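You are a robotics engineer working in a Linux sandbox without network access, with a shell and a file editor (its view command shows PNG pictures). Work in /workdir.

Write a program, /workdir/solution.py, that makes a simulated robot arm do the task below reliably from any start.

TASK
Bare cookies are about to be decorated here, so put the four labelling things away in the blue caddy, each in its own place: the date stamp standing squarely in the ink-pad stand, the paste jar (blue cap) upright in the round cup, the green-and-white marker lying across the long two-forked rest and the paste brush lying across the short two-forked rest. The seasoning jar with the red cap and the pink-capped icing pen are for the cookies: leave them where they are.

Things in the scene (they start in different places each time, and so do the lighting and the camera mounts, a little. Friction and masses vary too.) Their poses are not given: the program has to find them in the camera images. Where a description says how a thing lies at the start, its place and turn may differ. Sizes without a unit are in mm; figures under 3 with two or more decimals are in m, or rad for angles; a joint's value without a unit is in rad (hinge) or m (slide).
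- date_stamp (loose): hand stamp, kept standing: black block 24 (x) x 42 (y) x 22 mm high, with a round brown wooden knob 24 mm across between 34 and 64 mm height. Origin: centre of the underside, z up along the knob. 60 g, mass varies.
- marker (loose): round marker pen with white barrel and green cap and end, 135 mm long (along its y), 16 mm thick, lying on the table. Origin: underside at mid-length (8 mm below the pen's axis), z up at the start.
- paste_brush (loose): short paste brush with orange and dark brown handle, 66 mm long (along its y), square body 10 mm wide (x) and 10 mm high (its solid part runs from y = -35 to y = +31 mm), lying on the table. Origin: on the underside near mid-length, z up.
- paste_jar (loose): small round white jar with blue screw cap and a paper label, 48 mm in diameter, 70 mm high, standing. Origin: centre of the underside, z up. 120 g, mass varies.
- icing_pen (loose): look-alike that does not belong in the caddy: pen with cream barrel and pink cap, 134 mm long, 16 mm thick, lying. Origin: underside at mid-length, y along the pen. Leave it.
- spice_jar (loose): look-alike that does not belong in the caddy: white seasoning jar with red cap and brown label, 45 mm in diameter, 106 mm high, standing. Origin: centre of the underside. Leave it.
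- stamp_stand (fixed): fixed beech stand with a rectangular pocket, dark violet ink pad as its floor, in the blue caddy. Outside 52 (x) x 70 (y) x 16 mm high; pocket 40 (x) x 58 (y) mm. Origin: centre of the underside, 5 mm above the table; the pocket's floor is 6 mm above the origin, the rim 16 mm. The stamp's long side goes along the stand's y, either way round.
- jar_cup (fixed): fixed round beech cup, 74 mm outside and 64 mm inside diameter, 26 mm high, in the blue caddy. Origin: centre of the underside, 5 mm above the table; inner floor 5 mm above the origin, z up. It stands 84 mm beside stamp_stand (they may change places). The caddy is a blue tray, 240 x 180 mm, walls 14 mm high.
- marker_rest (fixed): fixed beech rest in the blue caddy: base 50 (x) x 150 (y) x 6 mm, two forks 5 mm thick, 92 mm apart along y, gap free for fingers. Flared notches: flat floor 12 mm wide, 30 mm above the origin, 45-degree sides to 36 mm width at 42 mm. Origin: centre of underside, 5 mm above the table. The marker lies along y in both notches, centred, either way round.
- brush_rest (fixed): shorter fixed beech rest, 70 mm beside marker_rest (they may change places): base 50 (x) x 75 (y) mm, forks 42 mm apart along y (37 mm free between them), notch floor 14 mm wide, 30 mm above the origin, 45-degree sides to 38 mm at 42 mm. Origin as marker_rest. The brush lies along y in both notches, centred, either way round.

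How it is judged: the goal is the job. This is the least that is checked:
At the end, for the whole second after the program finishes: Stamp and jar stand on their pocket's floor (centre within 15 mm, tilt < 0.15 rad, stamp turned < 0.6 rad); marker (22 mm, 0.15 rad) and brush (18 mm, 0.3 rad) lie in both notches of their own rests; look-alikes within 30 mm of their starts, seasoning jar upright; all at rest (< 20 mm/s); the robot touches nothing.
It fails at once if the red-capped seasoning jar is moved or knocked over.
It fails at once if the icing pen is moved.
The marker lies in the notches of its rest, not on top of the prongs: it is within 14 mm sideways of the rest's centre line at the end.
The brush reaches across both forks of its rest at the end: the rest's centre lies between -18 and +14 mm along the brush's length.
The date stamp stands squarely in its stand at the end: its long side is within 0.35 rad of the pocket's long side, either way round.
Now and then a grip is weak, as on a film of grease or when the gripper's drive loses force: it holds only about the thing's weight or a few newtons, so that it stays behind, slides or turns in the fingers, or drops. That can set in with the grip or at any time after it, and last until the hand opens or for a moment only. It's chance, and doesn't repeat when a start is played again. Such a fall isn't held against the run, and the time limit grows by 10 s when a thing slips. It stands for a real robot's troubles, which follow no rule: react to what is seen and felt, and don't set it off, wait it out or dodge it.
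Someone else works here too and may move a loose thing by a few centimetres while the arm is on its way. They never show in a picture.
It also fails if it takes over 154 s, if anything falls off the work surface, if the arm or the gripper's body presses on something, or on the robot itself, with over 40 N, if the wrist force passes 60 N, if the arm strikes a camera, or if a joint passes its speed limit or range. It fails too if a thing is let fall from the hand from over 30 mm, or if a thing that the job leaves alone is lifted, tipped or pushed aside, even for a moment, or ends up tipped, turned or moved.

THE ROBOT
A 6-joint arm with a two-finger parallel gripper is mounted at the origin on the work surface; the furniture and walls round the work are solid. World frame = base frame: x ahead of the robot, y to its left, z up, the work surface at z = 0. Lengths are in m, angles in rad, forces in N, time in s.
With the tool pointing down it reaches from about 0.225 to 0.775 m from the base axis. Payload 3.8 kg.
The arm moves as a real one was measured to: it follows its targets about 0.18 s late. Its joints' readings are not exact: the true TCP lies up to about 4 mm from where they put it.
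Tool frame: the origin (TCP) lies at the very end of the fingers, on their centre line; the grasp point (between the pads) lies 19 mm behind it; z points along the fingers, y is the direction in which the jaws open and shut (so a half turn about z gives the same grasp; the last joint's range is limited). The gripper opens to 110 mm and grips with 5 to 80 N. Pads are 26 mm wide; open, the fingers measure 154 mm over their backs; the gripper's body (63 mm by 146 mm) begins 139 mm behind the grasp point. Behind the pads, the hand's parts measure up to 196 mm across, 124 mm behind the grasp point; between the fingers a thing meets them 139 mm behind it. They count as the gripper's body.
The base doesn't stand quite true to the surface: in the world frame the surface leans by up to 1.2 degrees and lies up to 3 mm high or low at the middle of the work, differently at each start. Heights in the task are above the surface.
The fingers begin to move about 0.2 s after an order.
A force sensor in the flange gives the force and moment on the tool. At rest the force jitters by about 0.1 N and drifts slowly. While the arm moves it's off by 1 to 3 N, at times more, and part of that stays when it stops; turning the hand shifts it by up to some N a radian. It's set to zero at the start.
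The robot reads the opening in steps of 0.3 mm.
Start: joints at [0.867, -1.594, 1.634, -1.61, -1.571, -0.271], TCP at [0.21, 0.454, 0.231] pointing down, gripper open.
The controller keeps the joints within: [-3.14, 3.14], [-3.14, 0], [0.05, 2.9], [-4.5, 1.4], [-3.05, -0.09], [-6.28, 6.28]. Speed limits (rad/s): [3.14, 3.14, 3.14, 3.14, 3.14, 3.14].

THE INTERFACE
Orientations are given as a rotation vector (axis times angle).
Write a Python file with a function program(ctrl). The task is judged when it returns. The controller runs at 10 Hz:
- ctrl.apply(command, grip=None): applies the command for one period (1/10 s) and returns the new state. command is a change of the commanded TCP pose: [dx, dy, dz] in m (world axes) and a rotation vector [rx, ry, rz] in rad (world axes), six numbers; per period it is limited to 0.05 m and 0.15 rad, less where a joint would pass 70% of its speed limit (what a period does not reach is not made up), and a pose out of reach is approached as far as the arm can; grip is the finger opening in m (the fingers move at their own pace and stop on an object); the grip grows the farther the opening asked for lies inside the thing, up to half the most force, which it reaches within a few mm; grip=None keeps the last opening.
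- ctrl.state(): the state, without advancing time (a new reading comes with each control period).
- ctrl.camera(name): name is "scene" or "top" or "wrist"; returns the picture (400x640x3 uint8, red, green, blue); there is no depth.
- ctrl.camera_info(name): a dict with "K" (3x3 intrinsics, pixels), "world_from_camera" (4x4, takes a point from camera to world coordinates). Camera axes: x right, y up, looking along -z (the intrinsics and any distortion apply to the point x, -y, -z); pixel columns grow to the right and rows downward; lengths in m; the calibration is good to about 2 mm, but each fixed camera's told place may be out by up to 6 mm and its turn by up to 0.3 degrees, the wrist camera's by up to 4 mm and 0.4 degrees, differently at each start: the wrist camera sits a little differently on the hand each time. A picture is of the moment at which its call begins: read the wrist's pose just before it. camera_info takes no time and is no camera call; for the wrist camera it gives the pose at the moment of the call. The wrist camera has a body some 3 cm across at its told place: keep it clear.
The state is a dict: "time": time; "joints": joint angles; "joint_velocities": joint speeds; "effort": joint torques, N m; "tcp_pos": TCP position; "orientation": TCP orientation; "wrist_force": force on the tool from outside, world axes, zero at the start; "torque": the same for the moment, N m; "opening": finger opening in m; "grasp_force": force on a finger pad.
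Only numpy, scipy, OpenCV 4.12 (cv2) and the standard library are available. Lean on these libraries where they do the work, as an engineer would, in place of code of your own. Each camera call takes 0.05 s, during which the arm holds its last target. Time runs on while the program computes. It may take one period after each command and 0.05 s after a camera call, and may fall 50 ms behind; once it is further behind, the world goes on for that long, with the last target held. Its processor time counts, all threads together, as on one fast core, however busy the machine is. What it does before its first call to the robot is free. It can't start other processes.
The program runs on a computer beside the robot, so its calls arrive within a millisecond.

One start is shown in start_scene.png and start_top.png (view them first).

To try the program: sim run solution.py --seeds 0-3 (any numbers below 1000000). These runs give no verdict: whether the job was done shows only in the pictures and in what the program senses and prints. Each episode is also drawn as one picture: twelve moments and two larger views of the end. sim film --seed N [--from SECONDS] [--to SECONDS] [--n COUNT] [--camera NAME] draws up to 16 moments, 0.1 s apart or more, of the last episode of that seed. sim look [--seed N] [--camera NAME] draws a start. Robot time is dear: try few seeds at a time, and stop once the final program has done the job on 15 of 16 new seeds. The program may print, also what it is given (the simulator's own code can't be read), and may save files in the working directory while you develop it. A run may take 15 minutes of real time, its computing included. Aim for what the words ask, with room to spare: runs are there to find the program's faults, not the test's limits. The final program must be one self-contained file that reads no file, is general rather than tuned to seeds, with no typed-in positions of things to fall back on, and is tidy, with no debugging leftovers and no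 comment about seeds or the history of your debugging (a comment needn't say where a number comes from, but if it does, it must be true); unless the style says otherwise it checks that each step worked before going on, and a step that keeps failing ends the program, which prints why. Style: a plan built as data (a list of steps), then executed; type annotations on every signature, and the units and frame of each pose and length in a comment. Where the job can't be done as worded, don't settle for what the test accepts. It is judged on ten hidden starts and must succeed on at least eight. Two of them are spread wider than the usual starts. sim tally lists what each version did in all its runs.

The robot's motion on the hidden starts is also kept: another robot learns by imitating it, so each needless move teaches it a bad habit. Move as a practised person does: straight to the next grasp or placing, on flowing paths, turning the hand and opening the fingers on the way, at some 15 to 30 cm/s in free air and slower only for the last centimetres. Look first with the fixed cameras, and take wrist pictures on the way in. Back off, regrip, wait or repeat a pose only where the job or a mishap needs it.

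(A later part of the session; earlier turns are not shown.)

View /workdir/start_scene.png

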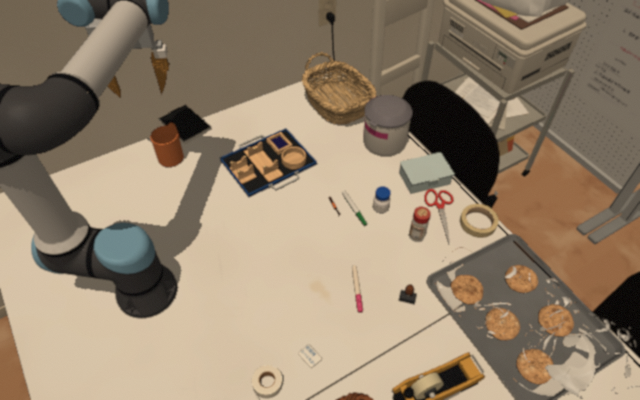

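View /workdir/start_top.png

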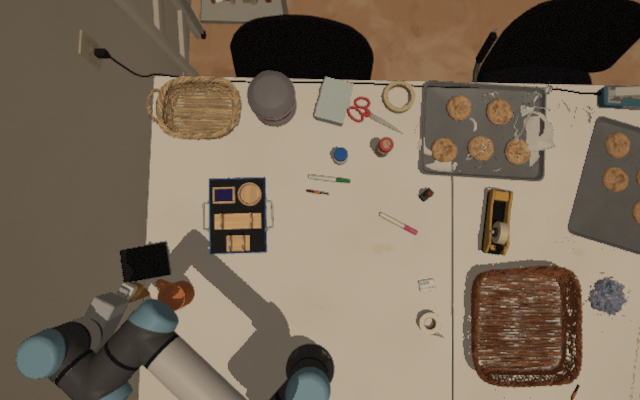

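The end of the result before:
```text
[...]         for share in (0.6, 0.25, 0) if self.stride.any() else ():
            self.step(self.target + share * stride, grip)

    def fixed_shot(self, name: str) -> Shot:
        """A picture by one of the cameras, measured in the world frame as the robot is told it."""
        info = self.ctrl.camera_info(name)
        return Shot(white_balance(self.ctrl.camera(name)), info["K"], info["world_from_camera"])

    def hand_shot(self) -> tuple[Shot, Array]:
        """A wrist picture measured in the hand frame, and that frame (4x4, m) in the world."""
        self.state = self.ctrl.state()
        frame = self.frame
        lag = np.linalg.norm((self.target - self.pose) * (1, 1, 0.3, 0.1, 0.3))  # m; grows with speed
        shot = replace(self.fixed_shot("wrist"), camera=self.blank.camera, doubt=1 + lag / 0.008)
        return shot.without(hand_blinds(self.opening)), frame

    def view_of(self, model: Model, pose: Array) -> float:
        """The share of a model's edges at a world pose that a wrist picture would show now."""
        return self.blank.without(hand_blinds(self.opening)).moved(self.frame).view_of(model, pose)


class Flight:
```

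```bash
cd /workdir && wc -l solution.py && sed -n 1,420p solution.py
```

```bash
cd /workdir && sim tally | tail -40; cat dev/ends.py
```

```text
1556 solution.py
"""Put the paste jar, date stamp, marker and paste brush away in the blue caddy.

The fixed cameras find everything roughly. The wrist camera, whose mount is calibrated on the
fingers that it sees, corrects each grasp and each placing on the way in. The job is the list of
steps PLAN, which `execute` runs; a step that goes wrong puts recovery steps at the list's head.

Units are m, rad, N and s, except where a comment or docstring says mm.
Frames, all with z up:
  world  the robot's base frame.
  model  origin under the middle of a thing, x along its length.
  caddy  origin under the middle of the tray, x along its length towards the cup and the stand.
  hand   origin at the TCP, x towards the wrist camera, y the way the jaws move.
Columns are upright cylinders that stand in for a shape when clearances are worked out.
A pose is [x, y, z, yaw]. A hand pose is [x, y, z, yaw, pitch] in the world frame; the pitch is
about the jaws' axis, zero with the fingers pointing down.
"""
from __future__ import annotations

from collections import Counter
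from dataclasses import dataclass, replace
from typing import Any, Callable, Iterator, Protocol

import cv2
import numpy as np
from scipy.optimize import least_squares
from scipy.spatial.transform import Rotation

Array = np.ndarray
Colour = Callable[[Array], Array]  # white-balanced RGB (..., 3) -> one number for each pixel

MM = 1e-3                              # m
PERIOD = 0.1                           # s between commands
WORK_MIDDLE = np.array([0.5, 0, 0])    # m, world: the middle of the arm's reach ahead of it
WORK_REACH = 0.55                      # m to either side of it in which things are sought
ARM_REACH = (0.2, 0.82)                # m from the base axis
CRUISE_SPEED = 0.28                    # m/s
CREEP_SPEED = 0.02                     # m/s at the end of a descent
TURN_SPEED = 1.1                       # rad/s
ACCELERATION = 0.7                     # m/s^2
SIDE_MARGIN = 0.012                    # m kept beside obstacles
TOP_MARGIN = 0.022                     # m kept above obstacles
LOOK_AHEAD = 0.015                     # m above that margin at which a descent is already straight
PICK_ROOM = 0.024                      # m by which the fingers open wider than what they will grip
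TIGHT_ROOM = 0.015                     # m, the same in cramped places and to let go
TOUCH_FORCE = 7.0                      # N upwards that ends a descent
BUMP_FORCE = 20.0                      # N in any direction that ends any move
FIRM_GRIP = 12.0                       # N on a pad, below which a thing is not lifted
RELEASE_HEIGHT = 0.002                 # m above its slot at which a thing is let go
MAX_YAW = 4.5                          # rad either way, well within the last joint's range
GOOD_FIT = 0.68                        # share of edges that fit when a thing is as expected
SOUND_FIT = 0.5                        # the same among the fingers or the fixtures, which hide some
FAIR_FIT = 0.4                         # the same when it is recognised but may be askew
MAX_TRIES = 6                          # of one step, after which the program gives up


# ------------------------------------------------------------------------------------ geometry

def wrap(angle: Any, period: float = 2 * np.pi) -> Any:
    """The equivalent angle nearest to zero (rad)."""
    return (angle + period / 2) % period - period / 2


def transform(pose: Array, points: Array) -> Array:
    """Points (N, 3; m) given in the frame of each pose (..., 4), in its parent frame (..., N, 3)."""
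    x, y, z, yaw = (pose[..., i, None] for i in range(4))
    cos, sin = np.cos(yaw), np.sin(yaw)
    a, b, c = points.T
    return np.stack([x + cos * a - sin * b, y + sin * a + cos * b, z + c], axis=-1)


def compose(parent: Array, child: Any) -> Array:
    """A pose given in the frame `parent`, in the frame that `parent` is given in."""
    return np.append(transform(parent, np.array([child[:3]]))[0], parent[3] + child[3])


def invert(pose: Array) -> Array:
    """The pose of the parent frame in the frame `pose`."""
    return compose(np.array([0, 0, 0, -pose[3]]), np.append(-pose[:3], 0))


def matrix(position: Array, rotation: Rotation) -> Array:
    """The 4x4 form of a position (m) and a rotation."""
    result = np.eye(4)
    result[:3, :3], result[:3, 3] = rotation.as_matrix(), position
    return result


def hand_rotation(hand: Array) -> Rotation:
    """The orientation of a hand pose in the world frame."""
    return Rotation.from_euler("ZY", hand[3:])


def grid(xs: Any, ys: Any, z: float) -> Array:
    """Points (m) at every combination of xs and ys, at height z (all mm)."""
    return np.array([(x, y, z) for x in xs for y in ys], float) * MM


def ring(x: float, y: float, z: float, radius: float, count: int = 12) -> Array:
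    """Points (m) on a level circle (all mm)."""
    turn = np.linspace(0, 2 * np.pi, count, endpoint=False)
    return np.c_[x + radius * np.cos(turn), y + radius * np.sin(turn), np.full(count, z)] * MM


def columns(points: Array, radius: float) -> Array:
    """Upright cylinders [x, y, z, radius] (m) that end at `points` (m), of one radius (mm)."""
    return np.c_[points, np.full(len(points), radius * MM)]


def placed(bulk: Array, pose: Array) -> Array:
    """Columns (m) given in the frame `pose`, in its parent frame."""
    return np.c_[transform(pose, bulk[:, :3]), bulk[:, 3]]


def box_round(points: Array, margin: float) -> Array:
    """The corners (m) of a box from z = 0 up to the points (m), with a margin (m) at its sides."""
    xs, ys, zs = np.c_[points.min(axis=0) - margin, points.max(axis=0) + margin]
    return np.array([(x, y, z) for x in xs for y in ys for z in (0, zs[1] - margin)])


def turned(yaw: float, near: float, period: float) -> float:
    """The yaw that is as good as `yaw` and nearest to `near` (rad); any is if the period is 0."""
    return near + (wrap(yaw - near, period) if period else 0)


# -------------------------------------------------------------------------------------- colour
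# Pictures are divided by the colour of the work surface, which so becomes (1, 1, 1).

R, G, B = range(3)


def ramp(value: Array, zero: float, one: float) -> Array:
    """0 where the value is `zero`, 1 where it is `one`, and level beyond both."""
    return np.clip((value - zero) / (one - zero), 0, 1)


def excess(rgb: Array, high: int, low: int) -> Array:
    """How far one channel exceeds another, nearly regardless of shade."""
    return (rgb[..., high] - rgb[..., low]) / (rgb[..., high] + rgb[..., low] + 0.15)


def lightness(rgb: Array) -> Array:
    return (rgb[..., R] + rgb[..., G] + rgb[..., B]) / 3


# Colour classes, from 0 to 1, find things.

def blue(rgb: Array) -> Array:
    return ramp(excess(rgb, B, R), 0.11, 0.22) * ramp(excess(rgb, G, R), 0.015, 0.06)


def violet(rgb: Array) -> Array:
    return ramp(excess(rgb, B, G), 0.05, 0.14) * ramp(excess(rgb, G, R), 0.08, 0.03)


def green(rgb: Array) -> Array:
    return ramp(excess(rgb, G, R), 0.03, 0.1) * ramp(excess(rgb, G, B), 0.01, 0.06)


def red(rgb: Array) -> Array:
    return ramp(excess(rgb, R, G), 0.1, 0.2) * ramp(np.abs(excess(rgb, G, B)), 0.22, 0.13)


def pink(rgb: Array) -> Array:
    return ramp(excess(rgb, R, G), 0.08, 0.18) * ramp(excess(rgb, B, G), 0.02, 0.07)


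def orange(rgb: Array) -> Array:
    return ramp(excess(rgb, R, B), 0.1, 0.25) * ramp(excess(rgb, R, G), 0.06, 0.15)


def brown(rgb: Array) -> Array:
    return ramp(excess(rgb, R, G), 0.03, 0.1) * ramp(excess(rgb, B, G), 0.05, 0.02) * dark(rgb)


def warm(rgb: Array) -> Array:
    """Beech, tan or red."""
    return ramp(excess(rgb, R, B), 0.05, 0.13) * ramp(rgb[..., R], 0.35, 0.5)


def dark(rgb: Array) -> Array:
    return ramp(lightness(rgb), 0.78, 0.5)


def bare(rgb: Array) -> Array:
    """The work surface, lit or in shadow."""
    return ramp(lightness(rgb), 0.38, 0.62) * ramp(np.abs(excess(rgb, R, B)), 0.2, 0.1)


def other_than(colour: Colour) -> Colour:
    return lambda rgb: 1 - colour(rgb)


# Contrasts measure things. Most are linear in the colour, so that blur does not shift an edge.

def warmth(rgb: Array) -> Array:
    return rgb[..., R] - rgb[..., B]


def coolness(rgb: Array) -> Array:
    return rgb[..., B] - rgb[..., R]


def greenness(rgb: Array) -> Array:
    return rgb[..., G] - (rgb[..., R] + rgb[..., B]) / 2


def redness(rgb: Array) -> Array:
    """A ratio, for a rounded knob whose shading would hide its outline."""
    return 1.5 * excess(rgb, R, G)


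def dimness(rgb: Array) -> Array:
    return -rgb[..., B]


def blackness(rgb: Array) -> Array:
    """Logarithmic, so that the edge of a black thing outweighs the edge of its shadow."""
    return -0.3 * np.log(np.clip(rgb[..., B], 0.05, 0.8))


# -------------------------------------------------------------------------------------- shapes

@dataclass(frozen=True, eq=False)
class Patch:
    """Points that should show one colour."""
    colour: Colour
    points: Array       # (N, 3), m, model frame
    floor: float = 0.0  # the share of the score that is left when they do not; 0 if essential


@dataclass(frozen=True, eq=False)
class Edge:
    """Upright strips of an outline, across which `contrast` falls from inside to outside."""
    contrast: Colour
    top: Array      # (N, 3), m, model frame
    depth: float    # m from the strips' tops down to their feet
    outward: Array  # (N, 3), unit vectors, model frame
    top_only: bool = False  # leave out strips that face the camera: light decides which end shows


@dataclass(frozen=True, eq=False)
class Model:
    """How something looks and how much room it takes."""
    patches: tuple[Patch, ...]  # the first is the most telling: a search starts from it
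    edges: tuple[Edge, ...]
    bulk: Array                 # columns [x, y, top, radius], m, model frame
    period: float = 2 * np.pi   # rad of yaw after which it looks the same; 0 if it is round
    pale_body: Array | None = None  # (N, 3), m: a line along a body that only its shading shows


def line_edge(contrast: Colour, start: Any, end: Any, z: float, depth: float = 0,
              count: int = 8) -> Edge:
    """A straight edge from (x, y) to (x, y), with the inside on its left (all mm)."""
    along = np.subtract(end, start) / np.hypot(*np.subtract(end, start))
    top = np.c_[np.linspace(start, end, count), np.full(count, z)] * MM
    return Edge(contrast, top, depth * MM, np.tile([along[1], -along[0], 0], (count, 1)))


def box_edges(contrast: Colour, x: float, y: float, size_x: float, size_y: float,
              z: float, depth: float, count: int = 8) -> tuple[Edge, ...]:
    """The sides of a box centred on x, y with its top at z (all mm), corners left out."""
    corners = np.array([(-1, -1), (1, -1), (1, 1), (-1, 1)]) * (size_x / 2, size_y / 2) + (x, y)
    return tuple(line_edge(contrast, 0.87 * a + 0.13 * b, 0.13 * a + 0.87 * b, z, depth, count)
                 for a, b in zip(corners, np.roll(corners, -1, axis=0)))


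def round_edge(contrast: Colour, x: float, y: float, z: float, radius: float, depth: float) -> Edge:
    """The side of an upright cylinder with its top at z (all mm)."""
    return Edge(contrast, ring(x, y, z, radius, 32), depth * MM, ring(0, 0, 0, 1 / MM, 32))


# The figures of the models are in mm, in the model frame.

PEN_BULK = columns(grid(np.linspace(-60, 60, 9), [0], 16), 9)
PEN_BARREL = grid(np.linspace(-58, 18, 15), [0], 8)

JAR_MODEL = Model(
    (Patch(blue, np.r_[ring(0, 0, 70, 6, 3), ring(0, 0, 70, 16)]),
     Patch(other_than(blue), ring(0, 0, 65, 33))),
    (replace(round_edge(coolness, 0, 0, 70, 20.7, 12), top_only=True),),
    columns(grid([0], [0], 70), 24), period=0)

STAMP_MODEL = Model(
    (Patch(brown, np.r_[grid([0], [0], 56), ring(0, 0, 54, 5, 5)]),
     Patch(dark, grid([-17, -10, 10, 17], [-8], 20)),
     Patch(dark, grid([-17, -10, 10, 17], [8], 20)),
     Patch(other_than(brown), np.r_[grid([-24, 24], [-9, 9], 22), grid([0], [-24, 24], 40)], 0.2),
     Patch(bare, np.r_[grid([-15, 0, 15], [-21, 21], 11), grid([-31, 31], [-8, 8], 11)], 0.5)),
    (*box_edges(blackness, 0, 0, 40.3, 23, 20, 17), round_edge(redness, 0, 0, 49, 11.3, 4)),
    np.r_[columns(grid([0], [0], 64), 12), columns(grid([-11, 11], [0], 22), 15)], period=np.pi)

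MARKER_MODEL = Model(
    (Patch(green, grid(np.linspace(26.5, 63, 7), [-3, 3], 9)),
     Patch(other_than(green), np.r_[grid([30, 45, 60], [-14, 14], 8), grid([12, 77], [-3, 3], 8)])),
    (line_edge(greenness, (25, -7.35), (63, -5.65), 8, count=12),
     line_edge(greenness, (63, 5.65), (25, 7.35), 8, count=12),
     line_edge(greenness, (67.5, -3), (67.5, 3), 12, 8),
     line_edge(greenness, (22.6, 3), (22.6, -3), 15.5)),
    PEN_BULK, pale_body=PEN_BARREL)

BRUSH_MODEL = Model(
    (Patch(orange, grid(np.linspace(-9, 3, 4), [-1, 1], 6)),
     Patch(dark, grid(np.linspace(12, 28, 5), [-1, 1], 6)),
     Patch(other_than(orange), grid([-8, 2], [-11, 11], 5), 0.3),
     Patch(dark, grid([-22, -28, -34], [0], 5), 0.7),
     Patch(bare, grid([-28, -15, -3, 10, 25], [-10], 3), 0.5),
     Patch(bare, grid([-28, -15, -3, 10, 25], [10], 3), 0.5)),
    (line_edge(blackness, (-11, -3.85), (29, -3.85), 5, count=12),
     line_edge(blackness, (29, 3.85), (-11, 3.85), 5, count=12),
     line_edge(dimness, (32.35, -1.5), (32.35, 1.5), 7, 4, count=6),
     line_edge(warmth, (7.65, -2), (7.65, 2), 9, count=6),
     line_edge(warmth, (-12.15, 2), (-12.15, -2), 9, count=6),
     line_edge(dimness, (-40.75, 1), (-40.75, -1), 2.2, count=3)),
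    columns(grid(np.linspace(-28, 28, 6), [0], 10), 7))

FALLEN_JAR_MODEL = Model(
    (Patch(blue, np.r_[grid([22, 27, 32], [-14, 14], 39), grid([22, 27, 32], [-5, 5], 44)]),
     Patch(bare, grid([-20, -6, 8], [-12, 0, 12], 46), 0.2),
     Patch(other_than(blue), grid([-15, 8], [-12, 0, 12], 46)),
     Patch(other_than(blue), grid([27], [-32, 32], 24))),
    (line_edge(coolness, (35, -10), (35, 10), 44, 40),
     line_edge(coolness, (19, 10), (19, -10), 44),
     line_edge(coolness, (23, -21), (31, -21), 24, count=6),
     line_edge(coolness, (31, 21), (23, 21), 24, count=6)),
    columns(grid([-14, 14], [0], 48), 26), pale_body=grid(np.linspace(-28, 10, 15), [0], 24))

FALLEN_STAMP_MODELS = tuple(Model(  # on the block's broad side and on its narrow side
    (Patch(brown, grid([10, 17, 24], [-4, 4], 20)),
     Patch(dark, grid([-27, -21, -15], np.array([-0.4, -0.15, 0.15, 0.4]) * width, height)),
     Patch(other_than(brown), grid([-27, -17], [-8, 8], height)),
     Patch(bare, grid([8, 17, 26], [-21, 21], 6), 0.5)),
    (*box_edges(blackness, middle, 0, 20.4, width, height, height - 3),
     line_edge(redness, (12, -10.8), (22, -10.8), 11),
     line_edge(redness, (22, 10.8), (12, 10.8), 11),
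     line_edge(redness, (30.8, -3), (30.8, 3), 12, 2)),
    np.r_[columns(grid([-21], [-10, 10], height + 3), 15), columns(grid([0, 18], [0], 24), 13)])
    for middle, width, height in ((-20.7, 40, 21), (-19, 23, 40)))

SPICE_JAR_MODEL = Model(
    (Patch(warm, np.r_[ring(0, 0, 104, 6, 3), ring(0, 0, 104, 15)]),
     Patch(red, ring(0, 0, 104, 18)),
     Patch(other_than(red), ring(0, 0, 106, 5, 4), 0.3),
     Patch(other_than(warm), ring(0, 0, 95, 38))),
    (), columns(grid([0], [0], 106), 30), period=0)

ICING_PEN_MODEL = Model(
    (Patch(pink, grid(np.linspace(28, 62, 7), [-3, 3], 9)),
     Patch(other_than(pink), np.r_[grid([30, 45, 60], [-14, 14], 8), grid([10, 78], [-3, 3], 8)])),
    (), PEN_BULK + (0, 0, 0, 5 * MM), pale_body=PEN_BARREL)


@dataclass(frozen=True, eq=False)
class Layout:
    """One arrangement of the fixtures in the caddy."""
    model: Model
    slots: dict[str, Array]  # the pose of each thing when it is put away, caddy frame


def make_layout(stand_y: float, long_x: float, short_x: float) -> Layout:
    """The caddy with the stand at `stand_y` and the rests at `long_x`, `short_x` (mm, caddy frame)."""
    end_x, cup_y, across = 67.5, -stand_y, np.array([-16, 0, 16])
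    model = Model(
        (Patch(violet, grid(end_x + 0.7 * across, stand_y + 1.2 * across, 11)),
         Patch(warm, ring(end_x, cup_y, 20, 26)),
         Patch(warm, grid(long_x + across, [-66, -20, 20, 66], 11)),
         Patch(warm, grid(short_x + across, [-30, 0, 30], 11)),
         Patch(other_than(warm), grid(short_x + across, [-70, -55, 55, 70], 5)),
         Patch(dark, grid([20, 105], [-70, -20, 20, 70], 5))),
        (*box_edges(warmth, end_x, stand_y, 52, 70, 21, 16),
         round_edge(warmth, end_x, cup_y, 31, 37, 26),
         *box_edges(warmth, long_x, 0, 50, 150, 11, 6),
         *box_edges(warmth, short_x, 0, 50, 75, 11, 6),
         *box_edges(coolness, 1.2, 0, 239.3, 178.7, 14, 12, count=16)),
        np.r_[columns(grid(np.linspace(-100, 100, 6), np.linspace(-88, 88, 6), 21), 26),
              columns(grid([end_x], [cup_y], 31), 37),
              columns(grid(long_x + across, [-46, 46], 47), 9),
              columns(grid(short_x + across, [-21, 21], 47), 9)])
    # The heights lie a few mm above the fixtures' floors, as the camera puts the caddy that much low.
    places = {"paste jar": (end_x, cup_y, 12.5), "date stamp": (end_x, stand_y, 16),
              "marker": (long_x, 0, 38.5), "paste brush": (short_x, 0, 37)}
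    return Layout(model, {name: np.r_[np.multiply(at, MM), np.pi / 2] for name, at in places.items()})


LAYOUTS = [make_layout(stand_y, *rests)
           for stand_y in (-42, 42) for rests in ((-87.5, -17.5), (-17.5, -87.5))]


@dataclass(frozen=True, eq=False)
class Grip:
    """One way of gripping a thing."""
    width: float                     # m between the jaws
    tcp: tuple[float, float, float]  # m, model frame
    turn: float = 0.0                # rad: the hand's yaw, model frame
    pitch: float = 0.0               # rad, of the hand
    period: float = np.pi            # rad of yaw after which it is as good; 0 if any yaw will do

    def hand(self, pose: Array, near_yaw: float) -> Array:
        """The hand pose for a thing at a world pose, turned least from a yaw (rad)."""
        yaw = turned(pose[3] + self.turn, near_yaw, self.period)
        return np.r_[transform(pose, np.array([self.tcp]))[0], yaw, self.pitch]


@dataclass(frozen=True, eq=False)
class Stance:
    """A way in which a thing may rest."""
    model: Model
    grips: tuple[Grip, ...]    # the first is the usual one; the others are for cramped places
    base: Array | None = None  # m, model frame: the middle of the underside, if it has fallen over


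@dataclass(frozen=True, eq=False)
class Thing:
    """A thing to put away."""
    name: str
    tolerance: tuple[float, float, float]  # m along, m across and rad that it may be off its slot
    upright: Stance                        # as it is at the start and in its slot
    fallen: tuple[Stance, ...] = ()        # only tall things can fall over

    def __repr__(self) -> str:
        return self.name
```

```text
versions 1-2: 21 runs
version 3, dev/recorded.py: 3 runs, on seeds 2-4; peak wrist force 37 N, highest fall 0 mm, largest shift of a thing to be left alone 0 mm
version 4, dev/recorded.py: 4 runs, on seeds 5-8; peak wrist force 0 N, highest fall 0 mm, largest shift of a thing to be left alone 0 mm
version 5, dev/recorded.py: 4 runs, on seeds 5-8; peak wrist force 27 N, highest fall 1 mm, largest shift of a thing to be left alone 0 mm
version 6, dev/recorded.py: 6 runs, on seeds 8-13; peak wrist force 33 N, highest fall 3 mm, largest shift of a thing to be left alone 0 mm
version 7, dev/recorded.py: 2 runs, on seeds 14-15; peak wrist force 50 N, highest fall 54 mm, largest shift of a thing to be left alone 0 mm
version 8, dev/recorded.py: 3 runs, on seeds 16-18; peak wrist force 24 N, highest fall 1 mm, largest shift of a thing to be left alone 0 mm
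version 9, dev/recorded.py: 1 runs, on seeds 19; peak wrist force 60 N, highest fall 105 mm, largest shift of a thing to be left alone 0 mm
version 10, dev/recorded.py: 3 runs, on seeds 516,566,588; peak wrist force 3 N, highest fall 1 mm, largest shift of a thing to be left alone 0 mm
version 11, dev/recorded.py: 1 runs, on seeds 20; peak wrist force 62 N, highest fall 2 mm, largest shift of a thing to be left alone 0 mm
version 12, dev/recorded.py: 1 runs, on seeds 20; peak wrist force 64 N, highest fall 1 mm, largest shift of a thing to be left alone 0 mm
version 13, dev/recorded.py: 3 runs, on seeds 20,535,554; peak wrist force 18 N, highest fall 1 mm, largest shift of a thing to be left alone 0 mm
version 14, dev/recorded.py: 1 runs, on seeds 21; peak wrist force 2 N, highest fall 62 mm, largest shift of a thing to be left alone 0 mm
The program as it stands hasn't run.
import sys,glob,cv2,numpy as np
F=sorted(sum([glob.glob(f'/workdir/pics/film_{r}_*.png') for r in sys.argv[1:]],[]),key=lambda f:int(f[:-4].split('_')[-1])); I=[]
for f in F:
    im=cv2.imread(f)[675:]; a=im[40:400,20:580]; b=im[90:330,720:1100]; o=np.hstack([cv2.resize(a,(448,288)),cv2.resize(b,(456,288))]); cv2.putText(o,f[:-4].split('_')[-1],(5,25),0,.9,(0,0,255),2); I.append(o)
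I+=[I[0]*0]*(len(I)%2)
cv2.imwrite('/workdir/m.png',np.vstack([np.hstack(I[i:i+2]) for i in range(0,len(I),2)]))
```

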